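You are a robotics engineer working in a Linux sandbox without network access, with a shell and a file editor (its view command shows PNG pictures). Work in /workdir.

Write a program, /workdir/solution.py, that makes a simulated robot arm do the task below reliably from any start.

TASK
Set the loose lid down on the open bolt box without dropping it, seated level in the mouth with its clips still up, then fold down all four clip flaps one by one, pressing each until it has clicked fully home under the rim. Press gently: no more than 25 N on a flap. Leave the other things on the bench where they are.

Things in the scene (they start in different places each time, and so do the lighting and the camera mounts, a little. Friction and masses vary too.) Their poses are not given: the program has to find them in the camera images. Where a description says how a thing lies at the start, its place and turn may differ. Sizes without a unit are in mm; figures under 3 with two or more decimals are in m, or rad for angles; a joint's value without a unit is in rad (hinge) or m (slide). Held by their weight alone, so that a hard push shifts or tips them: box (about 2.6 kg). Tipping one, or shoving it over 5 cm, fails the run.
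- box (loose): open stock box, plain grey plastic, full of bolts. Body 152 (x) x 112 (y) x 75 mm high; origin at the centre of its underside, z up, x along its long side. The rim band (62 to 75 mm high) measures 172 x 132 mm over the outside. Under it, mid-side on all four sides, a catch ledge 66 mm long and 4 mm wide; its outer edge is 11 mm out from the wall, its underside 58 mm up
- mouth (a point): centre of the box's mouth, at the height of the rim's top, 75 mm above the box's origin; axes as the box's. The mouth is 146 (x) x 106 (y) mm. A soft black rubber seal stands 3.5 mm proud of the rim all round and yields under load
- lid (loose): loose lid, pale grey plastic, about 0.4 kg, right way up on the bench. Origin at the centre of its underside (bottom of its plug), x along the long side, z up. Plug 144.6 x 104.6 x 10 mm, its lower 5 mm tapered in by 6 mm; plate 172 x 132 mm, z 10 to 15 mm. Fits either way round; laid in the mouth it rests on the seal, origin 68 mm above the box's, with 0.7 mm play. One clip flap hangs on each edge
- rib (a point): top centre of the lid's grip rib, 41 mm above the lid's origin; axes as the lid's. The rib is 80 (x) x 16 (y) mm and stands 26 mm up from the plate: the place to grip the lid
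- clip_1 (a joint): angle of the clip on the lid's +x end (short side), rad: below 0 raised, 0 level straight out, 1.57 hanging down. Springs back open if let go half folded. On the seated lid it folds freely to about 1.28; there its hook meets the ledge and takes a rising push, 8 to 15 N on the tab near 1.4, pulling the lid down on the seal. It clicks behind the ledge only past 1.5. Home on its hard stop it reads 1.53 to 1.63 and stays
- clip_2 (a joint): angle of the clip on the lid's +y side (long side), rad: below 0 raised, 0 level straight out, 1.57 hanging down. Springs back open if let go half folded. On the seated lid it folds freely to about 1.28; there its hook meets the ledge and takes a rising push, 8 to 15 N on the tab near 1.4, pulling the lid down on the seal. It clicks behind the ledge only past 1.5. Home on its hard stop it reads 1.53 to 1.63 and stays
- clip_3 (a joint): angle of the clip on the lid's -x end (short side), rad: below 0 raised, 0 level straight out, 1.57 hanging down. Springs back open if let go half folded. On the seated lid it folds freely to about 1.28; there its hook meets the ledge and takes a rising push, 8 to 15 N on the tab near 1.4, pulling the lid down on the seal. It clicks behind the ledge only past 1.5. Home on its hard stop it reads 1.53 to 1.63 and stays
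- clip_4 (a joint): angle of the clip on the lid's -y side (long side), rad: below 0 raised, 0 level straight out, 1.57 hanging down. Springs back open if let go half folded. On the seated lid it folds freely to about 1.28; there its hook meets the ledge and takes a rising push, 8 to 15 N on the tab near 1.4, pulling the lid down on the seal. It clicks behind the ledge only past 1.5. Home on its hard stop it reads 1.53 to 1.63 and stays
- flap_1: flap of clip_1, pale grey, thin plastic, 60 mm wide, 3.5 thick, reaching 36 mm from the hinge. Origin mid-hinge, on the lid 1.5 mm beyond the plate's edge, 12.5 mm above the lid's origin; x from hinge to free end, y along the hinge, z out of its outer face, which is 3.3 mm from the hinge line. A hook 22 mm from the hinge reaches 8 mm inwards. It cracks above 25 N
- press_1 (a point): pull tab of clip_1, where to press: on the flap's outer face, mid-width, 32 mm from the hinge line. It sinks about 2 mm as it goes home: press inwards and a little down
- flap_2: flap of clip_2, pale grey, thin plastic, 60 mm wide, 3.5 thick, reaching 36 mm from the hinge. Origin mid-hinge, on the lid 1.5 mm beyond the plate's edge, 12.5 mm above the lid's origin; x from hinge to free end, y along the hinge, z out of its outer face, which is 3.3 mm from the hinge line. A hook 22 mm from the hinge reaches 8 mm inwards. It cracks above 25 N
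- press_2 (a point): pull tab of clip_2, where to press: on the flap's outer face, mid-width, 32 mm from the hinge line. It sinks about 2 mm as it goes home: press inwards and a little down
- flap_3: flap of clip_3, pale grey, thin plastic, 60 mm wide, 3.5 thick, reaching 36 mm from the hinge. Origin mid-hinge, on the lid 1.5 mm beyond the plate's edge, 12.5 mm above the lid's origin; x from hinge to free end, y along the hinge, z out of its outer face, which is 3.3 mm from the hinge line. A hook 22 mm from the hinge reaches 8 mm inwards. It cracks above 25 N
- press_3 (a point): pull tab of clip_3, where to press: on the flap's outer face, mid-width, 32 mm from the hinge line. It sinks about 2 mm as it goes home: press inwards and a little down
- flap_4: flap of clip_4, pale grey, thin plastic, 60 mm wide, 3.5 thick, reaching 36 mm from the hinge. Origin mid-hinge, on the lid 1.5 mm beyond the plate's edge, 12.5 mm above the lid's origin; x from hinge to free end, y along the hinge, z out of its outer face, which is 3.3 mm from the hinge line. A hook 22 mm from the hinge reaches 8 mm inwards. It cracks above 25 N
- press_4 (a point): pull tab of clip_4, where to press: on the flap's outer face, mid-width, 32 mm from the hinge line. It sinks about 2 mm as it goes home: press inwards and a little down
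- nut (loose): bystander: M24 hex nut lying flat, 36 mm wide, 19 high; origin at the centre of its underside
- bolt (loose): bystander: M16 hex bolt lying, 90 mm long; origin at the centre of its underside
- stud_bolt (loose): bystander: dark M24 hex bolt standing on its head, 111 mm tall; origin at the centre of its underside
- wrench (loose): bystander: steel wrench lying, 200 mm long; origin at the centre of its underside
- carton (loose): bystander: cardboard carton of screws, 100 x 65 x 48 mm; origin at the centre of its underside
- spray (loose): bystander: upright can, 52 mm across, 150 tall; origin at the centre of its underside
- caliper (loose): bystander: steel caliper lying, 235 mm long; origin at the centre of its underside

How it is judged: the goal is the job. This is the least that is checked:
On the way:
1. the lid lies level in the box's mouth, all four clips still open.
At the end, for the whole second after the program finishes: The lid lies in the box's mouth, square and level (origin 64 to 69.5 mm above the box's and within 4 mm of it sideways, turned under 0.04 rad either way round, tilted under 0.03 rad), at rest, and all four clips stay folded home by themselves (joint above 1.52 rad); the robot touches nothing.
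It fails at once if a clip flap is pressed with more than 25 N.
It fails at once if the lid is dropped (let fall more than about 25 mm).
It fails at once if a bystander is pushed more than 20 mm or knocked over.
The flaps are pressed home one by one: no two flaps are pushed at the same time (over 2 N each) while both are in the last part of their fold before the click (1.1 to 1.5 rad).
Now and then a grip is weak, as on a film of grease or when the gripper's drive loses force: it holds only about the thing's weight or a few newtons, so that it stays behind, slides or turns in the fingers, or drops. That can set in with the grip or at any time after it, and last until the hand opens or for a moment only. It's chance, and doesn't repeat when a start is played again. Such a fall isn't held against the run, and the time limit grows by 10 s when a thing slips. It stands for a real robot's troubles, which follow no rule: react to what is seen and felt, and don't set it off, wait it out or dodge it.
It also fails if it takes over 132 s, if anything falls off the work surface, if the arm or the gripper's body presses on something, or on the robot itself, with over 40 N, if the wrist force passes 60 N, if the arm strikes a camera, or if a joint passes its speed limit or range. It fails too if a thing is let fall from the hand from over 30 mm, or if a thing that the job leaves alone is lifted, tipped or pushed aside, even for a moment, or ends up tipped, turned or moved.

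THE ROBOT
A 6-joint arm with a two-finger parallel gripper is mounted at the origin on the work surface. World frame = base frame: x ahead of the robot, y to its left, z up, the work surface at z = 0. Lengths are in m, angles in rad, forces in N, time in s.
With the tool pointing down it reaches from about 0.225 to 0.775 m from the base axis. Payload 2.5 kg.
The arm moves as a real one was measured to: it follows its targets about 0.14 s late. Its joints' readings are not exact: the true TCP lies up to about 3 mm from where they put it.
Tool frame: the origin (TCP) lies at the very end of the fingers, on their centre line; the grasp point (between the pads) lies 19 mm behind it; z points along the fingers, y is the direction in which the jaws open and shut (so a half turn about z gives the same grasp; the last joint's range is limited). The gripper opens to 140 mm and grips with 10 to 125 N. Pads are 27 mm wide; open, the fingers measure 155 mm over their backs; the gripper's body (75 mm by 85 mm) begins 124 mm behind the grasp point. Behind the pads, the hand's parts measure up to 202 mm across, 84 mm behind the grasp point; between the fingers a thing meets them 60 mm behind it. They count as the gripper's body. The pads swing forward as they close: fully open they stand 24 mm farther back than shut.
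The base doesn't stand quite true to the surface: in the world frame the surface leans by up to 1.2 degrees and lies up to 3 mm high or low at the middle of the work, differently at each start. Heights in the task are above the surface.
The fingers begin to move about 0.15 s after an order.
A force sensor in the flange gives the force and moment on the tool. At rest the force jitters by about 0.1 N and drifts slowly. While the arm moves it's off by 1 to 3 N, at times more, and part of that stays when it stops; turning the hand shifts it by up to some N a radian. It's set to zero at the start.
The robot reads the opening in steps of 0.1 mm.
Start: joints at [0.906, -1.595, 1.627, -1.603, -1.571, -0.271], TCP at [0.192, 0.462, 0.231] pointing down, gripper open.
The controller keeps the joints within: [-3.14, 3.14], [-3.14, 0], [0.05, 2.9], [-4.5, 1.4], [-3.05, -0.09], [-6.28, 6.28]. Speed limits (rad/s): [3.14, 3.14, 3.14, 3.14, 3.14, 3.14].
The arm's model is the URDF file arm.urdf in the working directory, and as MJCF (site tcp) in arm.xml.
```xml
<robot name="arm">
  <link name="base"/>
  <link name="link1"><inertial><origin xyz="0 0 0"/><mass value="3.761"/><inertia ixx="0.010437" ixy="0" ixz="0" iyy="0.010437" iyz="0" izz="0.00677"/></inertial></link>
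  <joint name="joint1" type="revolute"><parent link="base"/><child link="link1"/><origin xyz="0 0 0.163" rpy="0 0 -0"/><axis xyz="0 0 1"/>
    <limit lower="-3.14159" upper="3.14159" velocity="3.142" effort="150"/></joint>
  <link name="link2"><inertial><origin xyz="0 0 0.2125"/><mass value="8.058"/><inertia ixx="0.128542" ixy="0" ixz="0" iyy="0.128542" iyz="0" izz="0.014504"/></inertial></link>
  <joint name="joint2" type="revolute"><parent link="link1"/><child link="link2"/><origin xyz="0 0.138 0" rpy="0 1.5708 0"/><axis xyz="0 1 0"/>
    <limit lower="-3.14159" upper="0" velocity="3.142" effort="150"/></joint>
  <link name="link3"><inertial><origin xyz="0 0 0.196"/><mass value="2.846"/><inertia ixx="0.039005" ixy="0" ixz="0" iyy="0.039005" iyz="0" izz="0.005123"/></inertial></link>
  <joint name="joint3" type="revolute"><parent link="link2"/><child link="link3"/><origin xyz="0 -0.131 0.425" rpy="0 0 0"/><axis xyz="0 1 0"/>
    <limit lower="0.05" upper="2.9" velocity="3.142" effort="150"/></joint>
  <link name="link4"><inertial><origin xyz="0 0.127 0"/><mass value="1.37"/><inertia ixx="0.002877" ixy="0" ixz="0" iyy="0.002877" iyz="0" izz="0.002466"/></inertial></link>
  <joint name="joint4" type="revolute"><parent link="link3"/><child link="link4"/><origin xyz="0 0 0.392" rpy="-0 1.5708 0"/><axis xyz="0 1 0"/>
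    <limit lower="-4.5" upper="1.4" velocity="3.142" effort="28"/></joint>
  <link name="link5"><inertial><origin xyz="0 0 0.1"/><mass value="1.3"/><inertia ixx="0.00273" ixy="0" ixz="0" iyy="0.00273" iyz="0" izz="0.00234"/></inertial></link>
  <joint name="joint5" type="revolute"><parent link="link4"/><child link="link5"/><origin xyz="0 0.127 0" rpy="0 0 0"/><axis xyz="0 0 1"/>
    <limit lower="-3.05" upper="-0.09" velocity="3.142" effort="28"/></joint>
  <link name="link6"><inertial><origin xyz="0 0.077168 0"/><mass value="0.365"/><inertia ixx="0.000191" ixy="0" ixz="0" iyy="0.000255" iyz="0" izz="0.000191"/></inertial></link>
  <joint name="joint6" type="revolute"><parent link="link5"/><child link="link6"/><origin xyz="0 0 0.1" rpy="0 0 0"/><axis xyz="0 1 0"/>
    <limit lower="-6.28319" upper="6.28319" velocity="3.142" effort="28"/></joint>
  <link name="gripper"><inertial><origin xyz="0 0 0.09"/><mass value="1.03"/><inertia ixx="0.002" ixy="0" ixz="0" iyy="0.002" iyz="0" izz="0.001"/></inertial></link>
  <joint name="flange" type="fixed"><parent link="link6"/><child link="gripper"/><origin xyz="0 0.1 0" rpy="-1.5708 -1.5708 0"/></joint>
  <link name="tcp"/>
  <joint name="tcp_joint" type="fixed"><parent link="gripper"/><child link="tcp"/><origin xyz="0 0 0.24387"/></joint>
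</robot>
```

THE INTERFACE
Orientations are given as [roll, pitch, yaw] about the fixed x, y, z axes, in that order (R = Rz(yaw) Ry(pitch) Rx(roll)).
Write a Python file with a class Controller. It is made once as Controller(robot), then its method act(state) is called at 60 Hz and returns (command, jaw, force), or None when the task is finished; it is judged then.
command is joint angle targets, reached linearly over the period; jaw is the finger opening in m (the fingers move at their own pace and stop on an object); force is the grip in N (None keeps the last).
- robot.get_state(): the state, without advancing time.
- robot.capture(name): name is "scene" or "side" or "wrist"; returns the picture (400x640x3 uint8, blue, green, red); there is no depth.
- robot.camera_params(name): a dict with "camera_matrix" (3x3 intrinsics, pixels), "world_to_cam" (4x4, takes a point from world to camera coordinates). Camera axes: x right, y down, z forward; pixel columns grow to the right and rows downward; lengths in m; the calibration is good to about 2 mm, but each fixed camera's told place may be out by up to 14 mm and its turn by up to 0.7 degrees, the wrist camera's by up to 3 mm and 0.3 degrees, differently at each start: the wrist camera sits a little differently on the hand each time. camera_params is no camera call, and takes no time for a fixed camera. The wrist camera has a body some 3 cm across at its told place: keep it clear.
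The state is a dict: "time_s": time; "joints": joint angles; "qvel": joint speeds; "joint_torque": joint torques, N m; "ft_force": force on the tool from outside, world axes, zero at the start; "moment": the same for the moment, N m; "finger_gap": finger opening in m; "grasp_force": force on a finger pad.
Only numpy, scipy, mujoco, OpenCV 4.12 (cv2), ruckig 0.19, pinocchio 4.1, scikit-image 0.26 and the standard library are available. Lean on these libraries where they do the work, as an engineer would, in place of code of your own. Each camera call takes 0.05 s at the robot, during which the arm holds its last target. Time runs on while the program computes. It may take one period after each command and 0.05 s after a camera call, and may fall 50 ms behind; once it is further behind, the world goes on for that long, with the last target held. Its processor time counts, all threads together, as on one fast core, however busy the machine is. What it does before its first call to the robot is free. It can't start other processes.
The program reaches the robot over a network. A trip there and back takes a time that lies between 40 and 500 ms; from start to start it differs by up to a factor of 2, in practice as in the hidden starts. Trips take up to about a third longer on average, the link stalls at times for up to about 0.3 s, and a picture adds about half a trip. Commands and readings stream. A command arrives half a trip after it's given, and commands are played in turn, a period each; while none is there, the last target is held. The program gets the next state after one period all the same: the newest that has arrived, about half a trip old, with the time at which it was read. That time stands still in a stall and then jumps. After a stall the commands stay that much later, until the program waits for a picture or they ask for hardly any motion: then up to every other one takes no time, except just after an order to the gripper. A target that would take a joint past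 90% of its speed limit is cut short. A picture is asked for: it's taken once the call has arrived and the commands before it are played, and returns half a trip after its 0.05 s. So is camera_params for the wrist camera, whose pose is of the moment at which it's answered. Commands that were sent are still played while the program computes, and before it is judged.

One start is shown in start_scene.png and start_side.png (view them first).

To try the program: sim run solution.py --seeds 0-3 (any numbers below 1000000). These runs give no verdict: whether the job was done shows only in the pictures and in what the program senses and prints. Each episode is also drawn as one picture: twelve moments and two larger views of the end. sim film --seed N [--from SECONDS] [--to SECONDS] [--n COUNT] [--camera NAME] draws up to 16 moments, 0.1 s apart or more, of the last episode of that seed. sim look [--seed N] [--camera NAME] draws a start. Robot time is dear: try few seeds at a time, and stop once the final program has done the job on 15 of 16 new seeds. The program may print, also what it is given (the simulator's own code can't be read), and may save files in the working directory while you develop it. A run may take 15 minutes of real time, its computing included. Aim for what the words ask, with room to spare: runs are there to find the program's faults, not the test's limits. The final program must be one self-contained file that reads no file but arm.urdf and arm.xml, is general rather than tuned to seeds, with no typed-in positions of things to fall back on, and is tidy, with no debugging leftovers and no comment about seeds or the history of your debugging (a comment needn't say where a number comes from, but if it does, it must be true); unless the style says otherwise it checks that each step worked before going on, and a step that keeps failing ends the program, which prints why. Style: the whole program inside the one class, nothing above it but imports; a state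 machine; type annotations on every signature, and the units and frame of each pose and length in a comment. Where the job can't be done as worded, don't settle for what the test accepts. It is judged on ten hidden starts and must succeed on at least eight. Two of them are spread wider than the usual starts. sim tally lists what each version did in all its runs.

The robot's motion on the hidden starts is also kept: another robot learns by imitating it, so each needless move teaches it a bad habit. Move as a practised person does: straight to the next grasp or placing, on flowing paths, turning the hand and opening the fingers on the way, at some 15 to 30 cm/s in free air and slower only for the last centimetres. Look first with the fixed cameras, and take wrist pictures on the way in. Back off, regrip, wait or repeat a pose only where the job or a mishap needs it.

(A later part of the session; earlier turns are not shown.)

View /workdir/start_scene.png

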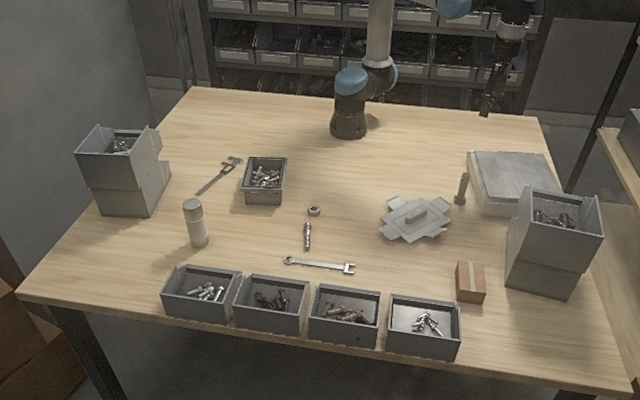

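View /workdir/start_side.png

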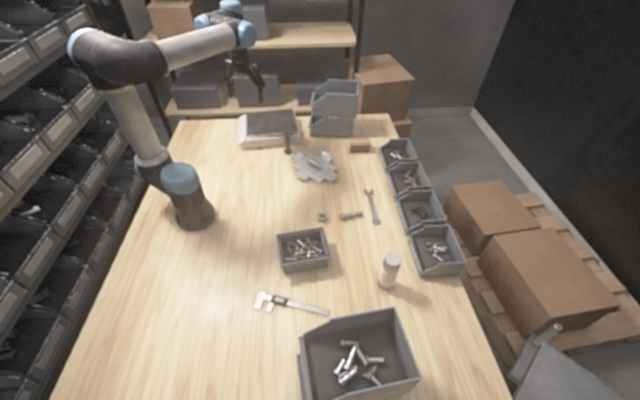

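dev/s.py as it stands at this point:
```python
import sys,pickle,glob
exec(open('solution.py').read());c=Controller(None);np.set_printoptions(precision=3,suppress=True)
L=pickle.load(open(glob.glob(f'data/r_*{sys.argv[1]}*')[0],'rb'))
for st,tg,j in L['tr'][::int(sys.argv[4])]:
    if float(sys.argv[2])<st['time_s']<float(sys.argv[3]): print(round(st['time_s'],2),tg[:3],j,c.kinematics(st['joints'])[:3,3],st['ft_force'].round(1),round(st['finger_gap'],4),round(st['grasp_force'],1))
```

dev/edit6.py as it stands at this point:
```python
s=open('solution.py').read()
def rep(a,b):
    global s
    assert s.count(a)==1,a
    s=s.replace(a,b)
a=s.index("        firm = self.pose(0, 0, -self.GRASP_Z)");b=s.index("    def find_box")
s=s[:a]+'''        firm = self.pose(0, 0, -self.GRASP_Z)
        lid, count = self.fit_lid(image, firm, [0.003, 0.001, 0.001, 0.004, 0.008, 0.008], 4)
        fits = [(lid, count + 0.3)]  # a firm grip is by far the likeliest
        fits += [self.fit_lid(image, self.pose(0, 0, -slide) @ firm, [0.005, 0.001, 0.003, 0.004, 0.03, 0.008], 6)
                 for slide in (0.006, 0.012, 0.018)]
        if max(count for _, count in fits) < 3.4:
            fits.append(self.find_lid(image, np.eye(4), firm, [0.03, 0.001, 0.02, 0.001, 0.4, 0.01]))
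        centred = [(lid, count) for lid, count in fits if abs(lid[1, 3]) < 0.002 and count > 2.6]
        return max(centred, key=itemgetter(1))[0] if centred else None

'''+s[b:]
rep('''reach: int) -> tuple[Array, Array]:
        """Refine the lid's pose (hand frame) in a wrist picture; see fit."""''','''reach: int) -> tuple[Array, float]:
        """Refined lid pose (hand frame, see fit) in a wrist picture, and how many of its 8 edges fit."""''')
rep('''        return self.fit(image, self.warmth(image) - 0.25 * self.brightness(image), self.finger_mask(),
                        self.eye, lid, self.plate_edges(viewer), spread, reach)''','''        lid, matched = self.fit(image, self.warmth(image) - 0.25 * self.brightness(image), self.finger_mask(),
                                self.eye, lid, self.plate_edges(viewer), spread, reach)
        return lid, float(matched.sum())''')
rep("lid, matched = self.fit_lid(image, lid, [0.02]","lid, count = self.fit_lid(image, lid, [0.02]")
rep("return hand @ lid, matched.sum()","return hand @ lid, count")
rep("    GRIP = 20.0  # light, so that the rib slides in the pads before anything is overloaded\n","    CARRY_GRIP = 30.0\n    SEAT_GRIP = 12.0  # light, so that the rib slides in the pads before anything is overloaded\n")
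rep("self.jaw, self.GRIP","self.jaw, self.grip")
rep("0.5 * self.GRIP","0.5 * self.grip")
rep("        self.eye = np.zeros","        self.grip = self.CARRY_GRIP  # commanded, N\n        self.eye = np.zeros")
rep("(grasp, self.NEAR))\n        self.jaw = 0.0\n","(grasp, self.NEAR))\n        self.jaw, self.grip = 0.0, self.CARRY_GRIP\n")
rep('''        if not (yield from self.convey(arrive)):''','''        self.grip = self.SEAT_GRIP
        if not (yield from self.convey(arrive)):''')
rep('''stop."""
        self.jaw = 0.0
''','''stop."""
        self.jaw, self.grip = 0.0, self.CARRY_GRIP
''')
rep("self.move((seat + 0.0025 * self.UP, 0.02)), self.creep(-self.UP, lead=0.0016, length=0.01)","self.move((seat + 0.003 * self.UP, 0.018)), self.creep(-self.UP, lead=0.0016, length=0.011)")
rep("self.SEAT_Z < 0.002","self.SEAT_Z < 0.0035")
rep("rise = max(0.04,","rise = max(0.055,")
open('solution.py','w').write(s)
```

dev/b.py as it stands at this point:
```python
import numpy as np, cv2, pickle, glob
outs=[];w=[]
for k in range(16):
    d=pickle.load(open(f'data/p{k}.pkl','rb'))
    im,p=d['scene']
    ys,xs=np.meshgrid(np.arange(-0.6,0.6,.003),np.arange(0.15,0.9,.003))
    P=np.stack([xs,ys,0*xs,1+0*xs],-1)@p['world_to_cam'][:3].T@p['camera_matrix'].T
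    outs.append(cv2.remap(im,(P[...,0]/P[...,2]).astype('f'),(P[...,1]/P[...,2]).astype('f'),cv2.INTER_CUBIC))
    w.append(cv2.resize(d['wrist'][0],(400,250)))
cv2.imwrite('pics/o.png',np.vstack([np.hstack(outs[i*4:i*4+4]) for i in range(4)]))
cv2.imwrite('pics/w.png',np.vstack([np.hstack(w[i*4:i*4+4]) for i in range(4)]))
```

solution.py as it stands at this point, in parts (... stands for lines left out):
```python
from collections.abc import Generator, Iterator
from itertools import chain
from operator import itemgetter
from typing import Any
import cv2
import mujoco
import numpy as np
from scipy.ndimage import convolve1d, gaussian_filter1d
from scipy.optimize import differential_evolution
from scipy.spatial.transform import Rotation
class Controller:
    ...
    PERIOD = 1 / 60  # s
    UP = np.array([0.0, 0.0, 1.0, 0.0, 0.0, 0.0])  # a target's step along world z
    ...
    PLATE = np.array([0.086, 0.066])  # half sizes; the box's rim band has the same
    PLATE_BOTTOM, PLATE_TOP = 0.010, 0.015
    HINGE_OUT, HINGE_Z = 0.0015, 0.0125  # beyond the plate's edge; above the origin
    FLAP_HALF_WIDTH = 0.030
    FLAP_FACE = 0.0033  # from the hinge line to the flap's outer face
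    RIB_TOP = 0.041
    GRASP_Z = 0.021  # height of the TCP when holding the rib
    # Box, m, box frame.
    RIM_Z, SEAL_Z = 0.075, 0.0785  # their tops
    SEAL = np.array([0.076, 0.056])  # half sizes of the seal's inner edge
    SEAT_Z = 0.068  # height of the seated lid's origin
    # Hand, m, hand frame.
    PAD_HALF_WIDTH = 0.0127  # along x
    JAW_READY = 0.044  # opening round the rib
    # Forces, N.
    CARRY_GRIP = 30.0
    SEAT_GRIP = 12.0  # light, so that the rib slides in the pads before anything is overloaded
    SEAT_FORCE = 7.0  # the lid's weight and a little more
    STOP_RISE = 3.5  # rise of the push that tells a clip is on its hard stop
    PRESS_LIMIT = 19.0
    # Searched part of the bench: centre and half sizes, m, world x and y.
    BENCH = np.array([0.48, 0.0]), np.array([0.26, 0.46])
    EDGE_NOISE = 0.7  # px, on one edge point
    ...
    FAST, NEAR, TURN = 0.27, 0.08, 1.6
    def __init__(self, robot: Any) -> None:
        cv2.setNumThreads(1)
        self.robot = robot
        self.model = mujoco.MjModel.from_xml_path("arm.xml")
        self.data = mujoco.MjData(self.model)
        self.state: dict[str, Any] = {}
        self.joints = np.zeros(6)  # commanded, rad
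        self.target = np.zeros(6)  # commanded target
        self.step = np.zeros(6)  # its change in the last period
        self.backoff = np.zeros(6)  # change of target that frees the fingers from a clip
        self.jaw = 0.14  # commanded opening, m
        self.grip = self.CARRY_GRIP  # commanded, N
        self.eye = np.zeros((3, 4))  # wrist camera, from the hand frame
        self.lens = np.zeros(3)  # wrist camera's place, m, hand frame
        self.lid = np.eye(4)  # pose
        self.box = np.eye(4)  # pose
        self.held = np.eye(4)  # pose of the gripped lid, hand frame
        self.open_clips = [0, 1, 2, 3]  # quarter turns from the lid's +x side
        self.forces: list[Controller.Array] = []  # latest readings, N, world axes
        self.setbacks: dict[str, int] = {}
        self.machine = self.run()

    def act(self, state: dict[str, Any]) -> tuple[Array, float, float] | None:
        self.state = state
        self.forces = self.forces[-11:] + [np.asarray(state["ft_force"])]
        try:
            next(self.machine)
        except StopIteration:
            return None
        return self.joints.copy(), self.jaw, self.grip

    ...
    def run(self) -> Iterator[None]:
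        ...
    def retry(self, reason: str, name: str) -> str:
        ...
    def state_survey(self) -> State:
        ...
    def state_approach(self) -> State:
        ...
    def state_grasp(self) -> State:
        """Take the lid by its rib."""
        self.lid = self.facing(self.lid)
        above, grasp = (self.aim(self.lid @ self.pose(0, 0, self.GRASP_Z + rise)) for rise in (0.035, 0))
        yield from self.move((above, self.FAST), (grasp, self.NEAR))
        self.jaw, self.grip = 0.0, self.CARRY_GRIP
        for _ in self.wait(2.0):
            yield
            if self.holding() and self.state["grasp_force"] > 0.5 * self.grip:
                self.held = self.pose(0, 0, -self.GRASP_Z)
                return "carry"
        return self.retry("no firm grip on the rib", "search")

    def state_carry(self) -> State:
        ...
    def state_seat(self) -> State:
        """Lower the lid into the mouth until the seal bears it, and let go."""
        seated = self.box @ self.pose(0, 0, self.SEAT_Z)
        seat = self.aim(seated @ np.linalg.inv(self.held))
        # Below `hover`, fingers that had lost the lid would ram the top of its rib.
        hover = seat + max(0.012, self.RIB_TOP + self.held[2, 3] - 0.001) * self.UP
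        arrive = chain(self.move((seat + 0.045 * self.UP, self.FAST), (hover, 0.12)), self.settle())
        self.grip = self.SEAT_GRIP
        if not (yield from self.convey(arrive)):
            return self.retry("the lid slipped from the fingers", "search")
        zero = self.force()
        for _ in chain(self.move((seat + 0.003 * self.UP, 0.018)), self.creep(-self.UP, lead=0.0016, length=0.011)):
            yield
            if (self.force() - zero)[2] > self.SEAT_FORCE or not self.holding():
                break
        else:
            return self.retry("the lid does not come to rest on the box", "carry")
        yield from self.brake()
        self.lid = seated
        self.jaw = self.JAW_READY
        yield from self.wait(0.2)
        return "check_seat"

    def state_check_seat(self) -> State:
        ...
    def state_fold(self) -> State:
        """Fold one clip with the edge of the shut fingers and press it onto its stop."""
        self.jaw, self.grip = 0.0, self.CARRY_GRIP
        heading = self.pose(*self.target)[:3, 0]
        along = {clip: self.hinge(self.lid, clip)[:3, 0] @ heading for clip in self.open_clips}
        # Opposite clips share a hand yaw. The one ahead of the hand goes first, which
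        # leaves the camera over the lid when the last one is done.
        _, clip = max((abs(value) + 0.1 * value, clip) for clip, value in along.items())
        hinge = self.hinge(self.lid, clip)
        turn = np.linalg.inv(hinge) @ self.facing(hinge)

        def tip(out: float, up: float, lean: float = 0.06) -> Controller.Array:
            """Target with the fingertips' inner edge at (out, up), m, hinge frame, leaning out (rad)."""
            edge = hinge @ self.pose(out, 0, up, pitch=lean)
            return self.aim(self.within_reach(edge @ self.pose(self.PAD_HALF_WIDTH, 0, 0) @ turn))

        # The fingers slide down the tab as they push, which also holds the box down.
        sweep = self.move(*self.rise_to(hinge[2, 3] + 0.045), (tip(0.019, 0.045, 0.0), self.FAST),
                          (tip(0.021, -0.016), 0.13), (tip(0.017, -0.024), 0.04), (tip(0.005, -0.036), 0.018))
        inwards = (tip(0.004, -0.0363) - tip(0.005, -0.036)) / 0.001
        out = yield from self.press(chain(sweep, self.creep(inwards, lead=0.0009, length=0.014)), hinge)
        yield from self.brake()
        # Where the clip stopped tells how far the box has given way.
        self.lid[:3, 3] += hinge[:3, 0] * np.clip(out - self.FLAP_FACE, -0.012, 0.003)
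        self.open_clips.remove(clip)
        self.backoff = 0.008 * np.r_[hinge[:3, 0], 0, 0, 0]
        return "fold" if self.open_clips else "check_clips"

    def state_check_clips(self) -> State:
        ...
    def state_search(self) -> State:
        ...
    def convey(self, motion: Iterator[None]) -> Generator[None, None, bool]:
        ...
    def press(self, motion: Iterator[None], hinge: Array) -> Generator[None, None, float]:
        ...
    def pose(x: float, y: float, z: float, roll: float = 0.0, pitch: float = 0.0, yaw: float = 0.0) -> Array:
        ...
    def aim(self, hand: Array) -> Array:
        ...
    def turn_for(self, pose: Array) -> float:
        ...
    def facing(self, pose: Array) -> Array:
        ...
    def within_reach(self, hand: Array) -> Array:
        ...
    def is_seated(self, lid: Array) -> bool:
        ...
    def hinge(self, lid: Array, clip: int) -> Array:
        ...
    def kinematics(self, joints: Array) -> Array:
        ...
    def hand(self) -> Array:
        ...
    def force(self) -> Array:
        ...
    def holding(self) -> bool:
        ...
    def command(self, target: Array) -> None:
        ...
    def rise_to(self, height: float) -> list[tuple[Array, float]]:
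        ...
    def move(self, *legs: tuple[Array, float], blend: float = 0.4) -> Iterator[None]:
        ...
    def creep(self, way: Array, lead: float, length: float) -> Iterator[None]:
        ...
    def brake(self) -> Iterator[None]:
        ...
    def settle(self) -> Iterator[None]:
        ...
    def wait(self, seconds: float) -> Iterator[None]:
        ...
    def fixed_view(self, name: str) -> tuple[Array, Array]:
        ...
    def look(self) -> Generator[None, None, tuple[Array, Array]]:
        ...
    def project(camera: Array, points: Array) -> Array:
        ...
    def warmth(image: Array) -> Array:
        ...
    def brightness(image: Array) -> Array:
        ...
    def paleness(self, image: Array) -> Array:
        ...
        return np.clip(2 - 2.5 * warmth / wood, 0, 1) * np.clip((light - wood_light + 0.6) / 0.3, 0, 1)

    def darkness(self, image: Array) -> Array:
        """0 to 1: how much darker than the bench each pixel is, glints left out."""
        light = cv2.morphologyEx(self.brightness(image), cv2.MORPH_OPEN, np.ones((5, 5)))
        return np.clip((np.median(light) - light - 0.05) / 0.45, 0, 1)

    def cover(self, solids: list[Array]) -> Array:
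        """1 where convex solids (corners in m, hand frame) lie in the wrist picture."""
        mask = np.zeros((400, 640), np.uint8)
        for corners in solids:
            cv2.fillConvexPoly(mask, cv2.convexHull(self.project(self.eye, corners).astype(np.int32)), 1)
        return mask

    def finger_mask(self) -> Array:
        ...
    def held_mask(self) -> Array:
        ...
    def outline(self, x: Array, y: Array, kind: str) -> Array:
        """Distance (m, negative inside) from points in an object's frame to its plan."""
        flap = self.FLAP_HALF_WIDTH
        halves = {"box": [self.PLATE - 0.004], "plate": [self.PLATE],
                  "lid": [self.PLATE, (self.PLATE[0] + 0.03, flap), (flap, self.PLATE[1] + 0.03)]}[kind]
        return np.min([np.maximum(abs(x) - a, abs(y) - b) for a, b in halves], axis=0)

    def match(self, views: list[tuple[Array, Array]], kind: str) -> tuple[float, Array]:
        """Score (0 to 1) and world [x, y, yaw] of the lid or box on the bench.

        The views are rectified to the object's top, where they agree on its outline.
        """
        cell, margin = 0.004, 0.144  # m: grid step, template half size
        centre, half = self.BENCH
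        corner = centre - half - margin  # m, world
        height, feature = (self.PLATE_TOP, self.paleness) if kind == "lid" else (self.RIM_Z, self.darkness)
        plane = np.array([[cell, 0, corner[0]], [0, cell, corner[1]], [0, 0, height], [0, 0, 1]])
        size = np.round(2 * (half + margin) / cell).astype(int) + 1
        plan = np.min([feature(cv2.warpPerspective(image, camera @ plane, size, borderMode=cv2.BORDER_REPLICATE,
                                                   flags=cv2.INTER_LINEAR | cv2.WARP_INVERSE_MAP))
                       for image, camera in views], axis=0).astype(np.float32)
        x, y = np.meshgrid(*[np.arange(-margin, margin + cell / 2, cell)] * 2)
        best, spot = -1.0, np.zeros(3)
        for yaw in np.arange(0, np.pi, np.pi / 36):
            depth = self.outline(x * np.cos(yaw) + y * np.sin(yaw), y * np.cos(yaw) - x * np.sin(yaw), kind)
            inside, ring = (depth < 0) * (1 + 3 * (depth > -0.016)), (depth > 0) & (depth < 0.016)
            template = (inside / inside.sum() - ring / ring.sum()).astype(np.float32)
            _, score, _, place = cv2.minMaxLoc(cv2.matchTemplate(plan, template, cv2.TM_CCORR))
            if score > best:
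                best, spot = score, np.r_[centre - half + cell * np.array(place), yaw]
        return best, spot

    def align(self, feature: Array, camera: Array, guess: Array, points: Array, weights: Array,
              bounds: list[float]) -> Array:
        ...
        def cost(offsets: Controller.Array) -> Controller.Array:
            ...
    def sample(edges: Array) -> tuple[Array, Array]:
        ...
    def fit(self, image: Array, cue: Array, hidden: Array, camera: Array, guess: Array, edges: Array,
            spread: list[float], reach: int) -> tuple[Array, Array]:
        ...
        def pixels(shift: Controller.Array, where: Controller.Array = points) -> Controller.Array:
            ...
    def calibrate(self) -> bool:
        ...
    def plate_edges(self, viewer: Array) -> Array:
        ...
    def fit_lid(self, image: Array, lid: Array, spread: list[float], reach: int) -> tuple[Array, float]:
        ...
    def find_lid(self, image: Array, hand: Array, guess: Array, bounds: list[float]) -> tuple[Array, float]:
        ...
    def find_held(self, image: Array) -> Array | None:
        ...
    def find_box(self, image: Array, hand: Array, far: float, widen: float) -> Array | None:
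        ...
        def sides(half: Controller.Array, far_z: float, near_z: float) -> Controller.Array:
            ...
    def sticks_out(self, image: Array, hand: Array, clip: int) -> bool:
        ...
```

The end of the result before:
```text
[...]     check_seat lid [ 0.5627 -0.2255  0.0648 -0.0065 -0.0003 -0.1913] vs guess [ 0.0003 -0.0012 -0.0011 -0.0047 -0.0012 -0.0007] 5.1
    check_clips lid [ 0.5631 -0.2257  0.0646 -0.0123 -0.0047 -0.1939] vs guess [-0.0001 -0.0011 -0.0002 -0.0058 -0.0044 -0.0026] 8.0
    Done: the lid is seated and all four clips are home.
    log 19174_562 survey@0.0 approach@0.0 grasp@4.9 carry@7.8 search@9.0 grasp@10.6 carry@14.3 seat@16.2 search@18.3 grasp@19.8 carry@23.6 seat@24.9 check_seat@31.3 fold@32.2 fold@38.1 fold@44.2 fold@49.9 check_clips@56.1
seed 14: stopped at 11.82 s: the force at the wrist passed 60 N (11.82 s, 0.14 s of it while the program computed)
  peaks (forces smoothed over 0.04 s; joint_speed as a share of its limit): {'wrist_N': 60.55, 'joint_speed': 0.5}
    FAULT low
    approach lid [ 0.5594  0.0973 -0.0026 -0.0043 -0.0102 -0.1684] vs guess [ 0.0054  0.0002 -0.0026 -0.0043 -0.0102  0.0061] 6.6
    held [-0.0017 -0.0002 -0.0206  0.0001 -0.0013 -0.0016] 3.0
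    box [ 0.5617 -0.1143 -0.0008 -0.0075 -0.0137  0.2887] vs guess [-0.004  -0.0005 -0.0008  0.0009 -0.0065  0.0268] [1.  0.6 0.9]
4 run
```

```bash
cd /workdir; python dev/s.py 19201 44.5 47.3 6; echo; python dev/s.py 19174 17.2 19.4 5; echo; python dev/s.py 19147 9.8 11.5 10; sim film --seed 10 --from 44.5 --to 47.5 --n 8 --camera wrist
```

```text
44.57 [0.685 0.305 0.122] 0.0 [0.645 0.164 0.122] [ 0.3 -1.3  0.2] 0.0 0.0
44.66 [0.688 0.315 0.114] 0.0 [0.652 0.186 0.124] [ 2.6 -1.4  1.2] 0.0 0.0
44.77 [0.689 0.317 0.102] 0.0 [0.66  0.216 0.125] [ 0.8 -1.8  2. ] 0.0 0.0
44.88 [0.689 0.317 0.089] 0.0 [0.668 0.241 0.125] [ 0.1 -1.8  0.2] 0.0 0.0
44.97 [0.689 0.317 0.076] 0.0 [0.674 0.264 0.125] [ 0.2 -1.5 -2.1] 0.0 0.0
45.06 [0.689 0.317 0.066] 0.0 [0.681 0.286 0.124] [ 0.8 -1.2  0. ] 0.0 0.0
45.17 [0.689 0.316 0.059] 0.0 [0.686 0.306 0.119] [-1.3  1.   1.2] 0.0 0.0
45.25 [0.688 0.314 0.056] 0.0 [0.688 0.313 0.112] [-0.4 -0.1  0.4] 0.0 0.0
45.37 [0.688 0.313 0.054] 0.0 [0.689 0.316 0.098] [-1.5 -0.9  1.8] 0.0 0.0
45.48 [0.687 0.312 0.053] 0.0 [0.689 0.317 0.085] [ 0.1 -0.1  1.5] 0.0 0.5
45.58 [0.687 0.311 0.051] 0.0 [0.689 0.317 0.073] [ 0.7 -0.6  2.3] -0.0 0.5
45.68 [0.687 0.309 0.05 ] 0.0 [0.689 0.317 0.064] [-0.7  0.3  2.6] -0.0 0.4
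45.77 [0.686 0.308 0.049] 0.0 [0.688 0.315 0.059] [-0.2  0.2  1.4] -0.0 0.4
45.88 [0.686 0.307 0.048] 0.0 [0.688 0.314 0.056] [-0.9  0.   1.2] -0.0 0.4
45.97 [0.686 0.306 0.046] 0.0 [0.688 0.313 0.054] [-0.3  0.4  1.8] -0.0 0.4
46.08 [0.685 0.304 0.045] 0.0 [0.687 0.312 0.052] [-0.3 -0.3  1.5] -0.0 0.4
46.17 [0.685 0.303 0.044] 0.0 [0.687 0.311 0.052] [-0.4  4.3 10.2] -0.0 4.8
46.27 [0.685 0.303 0.043] 0.0 [0.687 0.31  0.052] [-0.5  5.1 16.2] -0.0 8.0
46.38 [0.685 0.302 0.043] 0.0 [0.688 0.309 0.051] [-0.   5.9 23.9] -0.0 12.3
46.48 [0.685 0.303 0.043] 0.0 [0.688 0.308 0.051] [ 0.   7.8 29.2] -0.0 16.3
46.58 [0.685 0.305 0.043] 0.0 [0.688 0.307 0.05 ] [ 0.5  7.4 35.3] 0.0 20.0
46.67 [0.686 0.308 0.051] 0.0 [0.688 0.306 0.05 ] [ 1.1  7.9 41. ] 0.0 23.8
46.77 [0.687 0.31  0.07 ] 0.0 [0.688 0.305 0.05 ] [ 2.2  7.3 44.8] 0.0 25.6
46.88 [0.687 0.309 0.096] 0.0 [0.688 0.305 0.05 ] [ 2.4  6.6 46.3] 0.0 26.3
46.98 [0.685 0.302 0.12 ] 0.0 [0.688 0.305 0.05 ] [ 1.9  6.3 47. ] 0.0 26.4
47.08 [0.68  0.286 0.14 ] 0.0 [0.688 0.305 0.05 ] [-0.2  1.  42.4] 0.0 22.2
47.16 [0.674 0.267 0.158] 0.0 [0.688 0.307 0.051] [ 4.5  4.6 14.5] -0.0 7.8
47.26 [0.669 0.248 0.176] 0.0 [0.686 0.308 0.058] [-0.5  1.2 -2. ] -0.0 0.1

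17.25 [ 0.606 -0.105  0.158] 0.0 [ 0.61  -0.095  0.16 ] [ 4.7  4.3 -4. ] 0.0147 29.7
17.33 [ 0.601 -0.121  0.155] 0.0 [ 0.61  -0.095  0.16 ] [ 4.7  4.4 -4.1] 0.0147 29.7
17.42 [ 0.594 -0.141  0.15 ] 0.0 [ 0.61  -0.095  0.16 ] [ 4.8  4.4 -4. ] 0.0147 29.7
17.5 [ 0.587 -0.162  0.146] 0.0 [ 0.61  -0.095  0.16 ] [ 4.7  4.4 -4.2] 0.0147 29.7
17.58 [ 0.579 -0.183  0.142] 0.0 [ 0.61  -0.095  0.16 ] [ 4.7  4.6 -4.2] 0.0147 29.7
17.67 [ 0.572 -0.203  0.137] 0.0 [ 0.61  -0.095  0.16 ] [ 4.7  4.8 -4.1] 0.0147 29.8
17.73 [ 0.567 -0.218  0.131] 0.0 [ 0.609 -0.096  0.16 ] [ 5.4  5.1 -4. ] 0.0147 29.8
17.83 [ 0.565 -0.225  0.123] 0.0 [ 0.608 -0.101  0.158] [ 3.1  5.4 -3.6] 0.0147 29.8
17.9 [ 0.564 -0.226  0.114] 0.0 [ 0.605 -0.109  0.157] [ 4.2  5.6 -3. ] 0.0147 29.8
17.99 [ 0.564 -0.226  0.108] 0.0 [ 0.599 -0.125  0.154] [ 4.7  5.2 -4.1] 0.0147 29.8
18.06 [ 0.564 -0.226  0.106] 0.0 [ 0.595 -0.139  0.151] [ 5.4  4.1 -2.2] 0.0147 29.8
18.06 [ 0.564 -0.226  0.106] 0.0 [ 0.595 -0.139  0.151] [ 5.4  4.1 -2.2] 0.0147 29.8
18.25 [ 0.564 -0.226  0.106] 0.0 [ 0.579 -0.184  0.141] [ 4.7  3.5 -4.2] 0.0147 29.7
18.32 [ 0.564 -0.226  0.106] 0.044 [ 0.574 -0.199  0.137] [ 3.9  4.5 -0.8] 0.0265 0.0
18.38 [ 0.564 -0.226  0.106] 0.044 [ 0.57  -0.211  0.132] [4.4 4.  0.5] 0.03 0.0
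18.5 [ 0.564 -0.226  0.106] 0.044 [ 0.566 -0.222  0.126] [ 5.   3.  -0.2] 0.0222 0.0
18.57 [ 0.564 -0.226  0.106] 0.044 [ 0.565 -0.224  0.122] [3.9 2.9 0.4] 0.0036 0.0
18.64 [ 0.564 -0.226  0.109] 0.044 [ 0.565 -0.226  0.116] [5.2 3.  1.2] 0.0 0.0
18.71 [ 0.564 -0.226  0.119] 0.044 [ 0.564 -0.226  0.112] [ 2.2  6.6 16.4] 0.0 8.7
18.84 [ 0.562 -0.224  0.137] 0.044 [ 0.565 -0.227  0.11 ] [-8.   9.3 48.8] 0.0 24.0
18.9 [ 0.559 -0.22   0.158] 0.044 [ 0.565 -0.227  0.11 ] [-9.3 10.4 52.2] 0.0 25.4
19.01 [ 0.554 -0.214  0.179] 0.044 [ 0.565 -0.227  0.11 ] [-10.3  10.9  53.4] 0.0 26.1
19.08 [ 0.548 -0.208  0.2  ] 0.044 [ 0.565 -0.227  0.11 ] [-10.9  -0.9  51. ] 0.0022 25.5
19.16 [ 0.543 -0.202  0.221] 0.044 [ 0.565 -0.23   0.111] [-7.1 -9.1 50.2] 0.0199 25.6
19.24 [ 0.537 -0.195  0.242] 0.044 [ 0.566 -0.23   0.111] [ -3.9 -10.   46.1] 0.0409 23.4
19.32 [ 0.532 -0.189  0.262] 0.044 [ 0.566 -0.23   0.111] [-0.7 -8.8 38.2] 0.0438 19.5

10.69 [ 0.569 -0.142  0.159] 0.0 [ 0.569 -0.141  0.159] [-5.7  1.7 -5.1] 0.0147 30.8
10.85 [ 0.569 -0.16   0.154] 0.0 [ 0.569 -0.141  0.159] [-5.7  1.9 -5.1] 0.0147 30.8
11.02 [ 0.567 -0.202  0.143] 0.0 [ 0.569 -0.141  0.159] [-5.8  1.7 -5.1] 0.0147 30.8
11.19 [ 0.565 -0.242  0.13 ] 0.0 [ 0.569 -0.141  0.159] [-5.9  2.2 -4.9] 0.0147 30.8
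11.34 [ 0.565 -0.256  0.113] 0.0 [ 0.569 -0.147  0.158] [-4.9  1.7 -4. ] 0.0147 30.8
11.37 [ 0.565 -0.256  0.103] 0.0 [ 0.569 -0.15   0.157] [-6.   3.5 -5.3] 0.0147 30.8
picture: /workdir/pics/part_0_10.png
```

```bash
cd /workdir; cat > dev/edit7.py <<'E'
s=open('solution.py').read()
def rep(a,b):
    global s
    assert s.count(a)==1,a
    s=s.replace(a,b)
rep("    CARRY_GRIP = 30.0\n    SEAT_GRIP = 12.0 ","    GRIP = 13.0 ")
rep("self.jaw, self.grip\n","self.jaw, self.GRIP\n")
rep("0.5 * self.grip","0.5 * self.GRIP")
rep("        self.grip = self.CARRY_GRIP  # commanded, N\n","")
s=s.replace("self.jaw, self.grip = 0.0, self.CARRY_GRIP","self.jaw = 0.0")
rep("        self.grip = self.SEAT_GRIP\n","")
rep("self.move((seat + 0.045 * self.UP, self.FAST), (hover, 0.12))","self.move((seat + 0.05 * self.UP, self.FAST), (hover, 0.05))")
rep("    # Hand, m, hand frame.","    # Carton, m, its own frame: the one bystander both tall and close enough to get under the fingers.\n    CARTON = np.array([0.050, 0.0325])  # half sizes\n    CARTON_TOP = 0.048\n    # Hand, m, hand frame.")
rep('''"plate": [self.PLATE],''','''"plate": [self.PLATE], "carton": [self.CARTON],''')
rep('''        height, feature = (self.PLATE_TOP, self.paleness) if kind == "lid" else (self.RIM_Z, self.darkness)
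''','''        height, feature = {"lid": (self.PLATE_TOP, self.paleness), "box": (self.RIM_Z, self.darkness),
                           "carton": (self.CARTON_TOP, self.brownness)}[kind]
''')
rep("of the lid or box on the bench","of the lid, box or carton on the bench")
rep('''    def cover(''','''    def brownness(self, image: Array) -> Array:
        """0 to 1: how much redder than the bench each pixel is, as cardboard is."""
        smooth = cv2.blur(image, (3, 3)) + np.float32(4)
        red = np.log(smooth[..., 2] / smooth[..., 1])
        return np.clip((red - np.median(red) - 0.02) / 0.08, 0, 1)

    def cover(''')
open('solution.py','w').write(s)
E
python dev/edit7.py; cat > dev/cart.py <<'E'
import sys,pickle,glob,time
exec(open('solution.py').read())
np.set_printoptions(precision=3,suppress=True,linewidth=170)
c=Controller(None);outs=[]
for k in range(16):
    d=pickle.load(open(f'data/p{k}.pkl','rb'))
    V=[(d[n][0],d[n][1]['camera_matrix']@d[n][1]['world_to_cam'][:3]) for n in ('scene','side')]
    sc,sp=zip(*(c.match([v],'lid') for v in V));m=np.mean(sp,0)[:2]
    V=[(i,P@c.pose(*(s[:2]-m),0)) for (i,P),s in zip(V,sp)];s,b=c.match(V,'box');s2,t=c.match(V,'carton')
    B=c.BENCH;c.BENCH=np.array([.48,-.1]),np.array([.26,.35]);s3=c.match(V,'carton')[0];c.BENCH=B
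    print(round(s2,2),round(s3,2),t,np.linalg.norm(t[:2]-b[:2]).round(3))
    o=cv2.resize(V[0][0],None,fx=3,fy=3,interpolation=cv2.INTER_CUBIC);px=c.project(V[0][1]@c.pose(*t[:2],.048,yaw=t[2]),np.array([[.05,.0325,0],[-.05,.0325,0],[-.05,-.0325,0],[.05,-.0325,0]]))*3+1
    cv2.polylines(o,[px.round().astype(int)],True,(255,0,0));u,v=px.mean(0).astype(int);outs.append(o[v-100:v+100,u-120:u+120])
cv2.imwrite('pics/w.png',np.vstack([np.hstack(outs[:8]),np.hstack(outs[8:])]))
E
python dev/cart.py
```

View /workdir/pics/w.png

View /workdir/pics/part_0_10.png

```text
0.45 0.14 [0.68  0.308 0.   ] 0.56
0.34 0.08 [0.672 0.4   2.793] 0.249
0.3 0.07 [0.696 0.328 0.   ] 0.534
0.48 0.02 [0.7   0.332 0.524] 0.19
0.43 0.08 [0.644 0.352 0.785] 0.211
0.25 0.03 [0.728 0.412 1.484] 0.618
0.1 0.04 [0.692 0.332 2.967] 0.142
0.1 0.09 [0.712 0.38  2.443] 0.645
0.31 0.04 [0.656 0.328 2.967] 0.477
0.23 0.08 [0.716 0.332 2.531] 0.21
0.42 0.08 [0.692 0.332 2.356] 0.362
0.2 0.02 [0.72  0.376 0.   ] 0.152
0.38 0.04 [0.644 0.368 0.   ] 0.504
0.2 0.03 [0.648 0.364 2.793] 0.594
0.28 0.02 [0.644 0.348 2.88 ] 0.468
0.21 0.01 [0.676 0.352 2.705] 0.158
```

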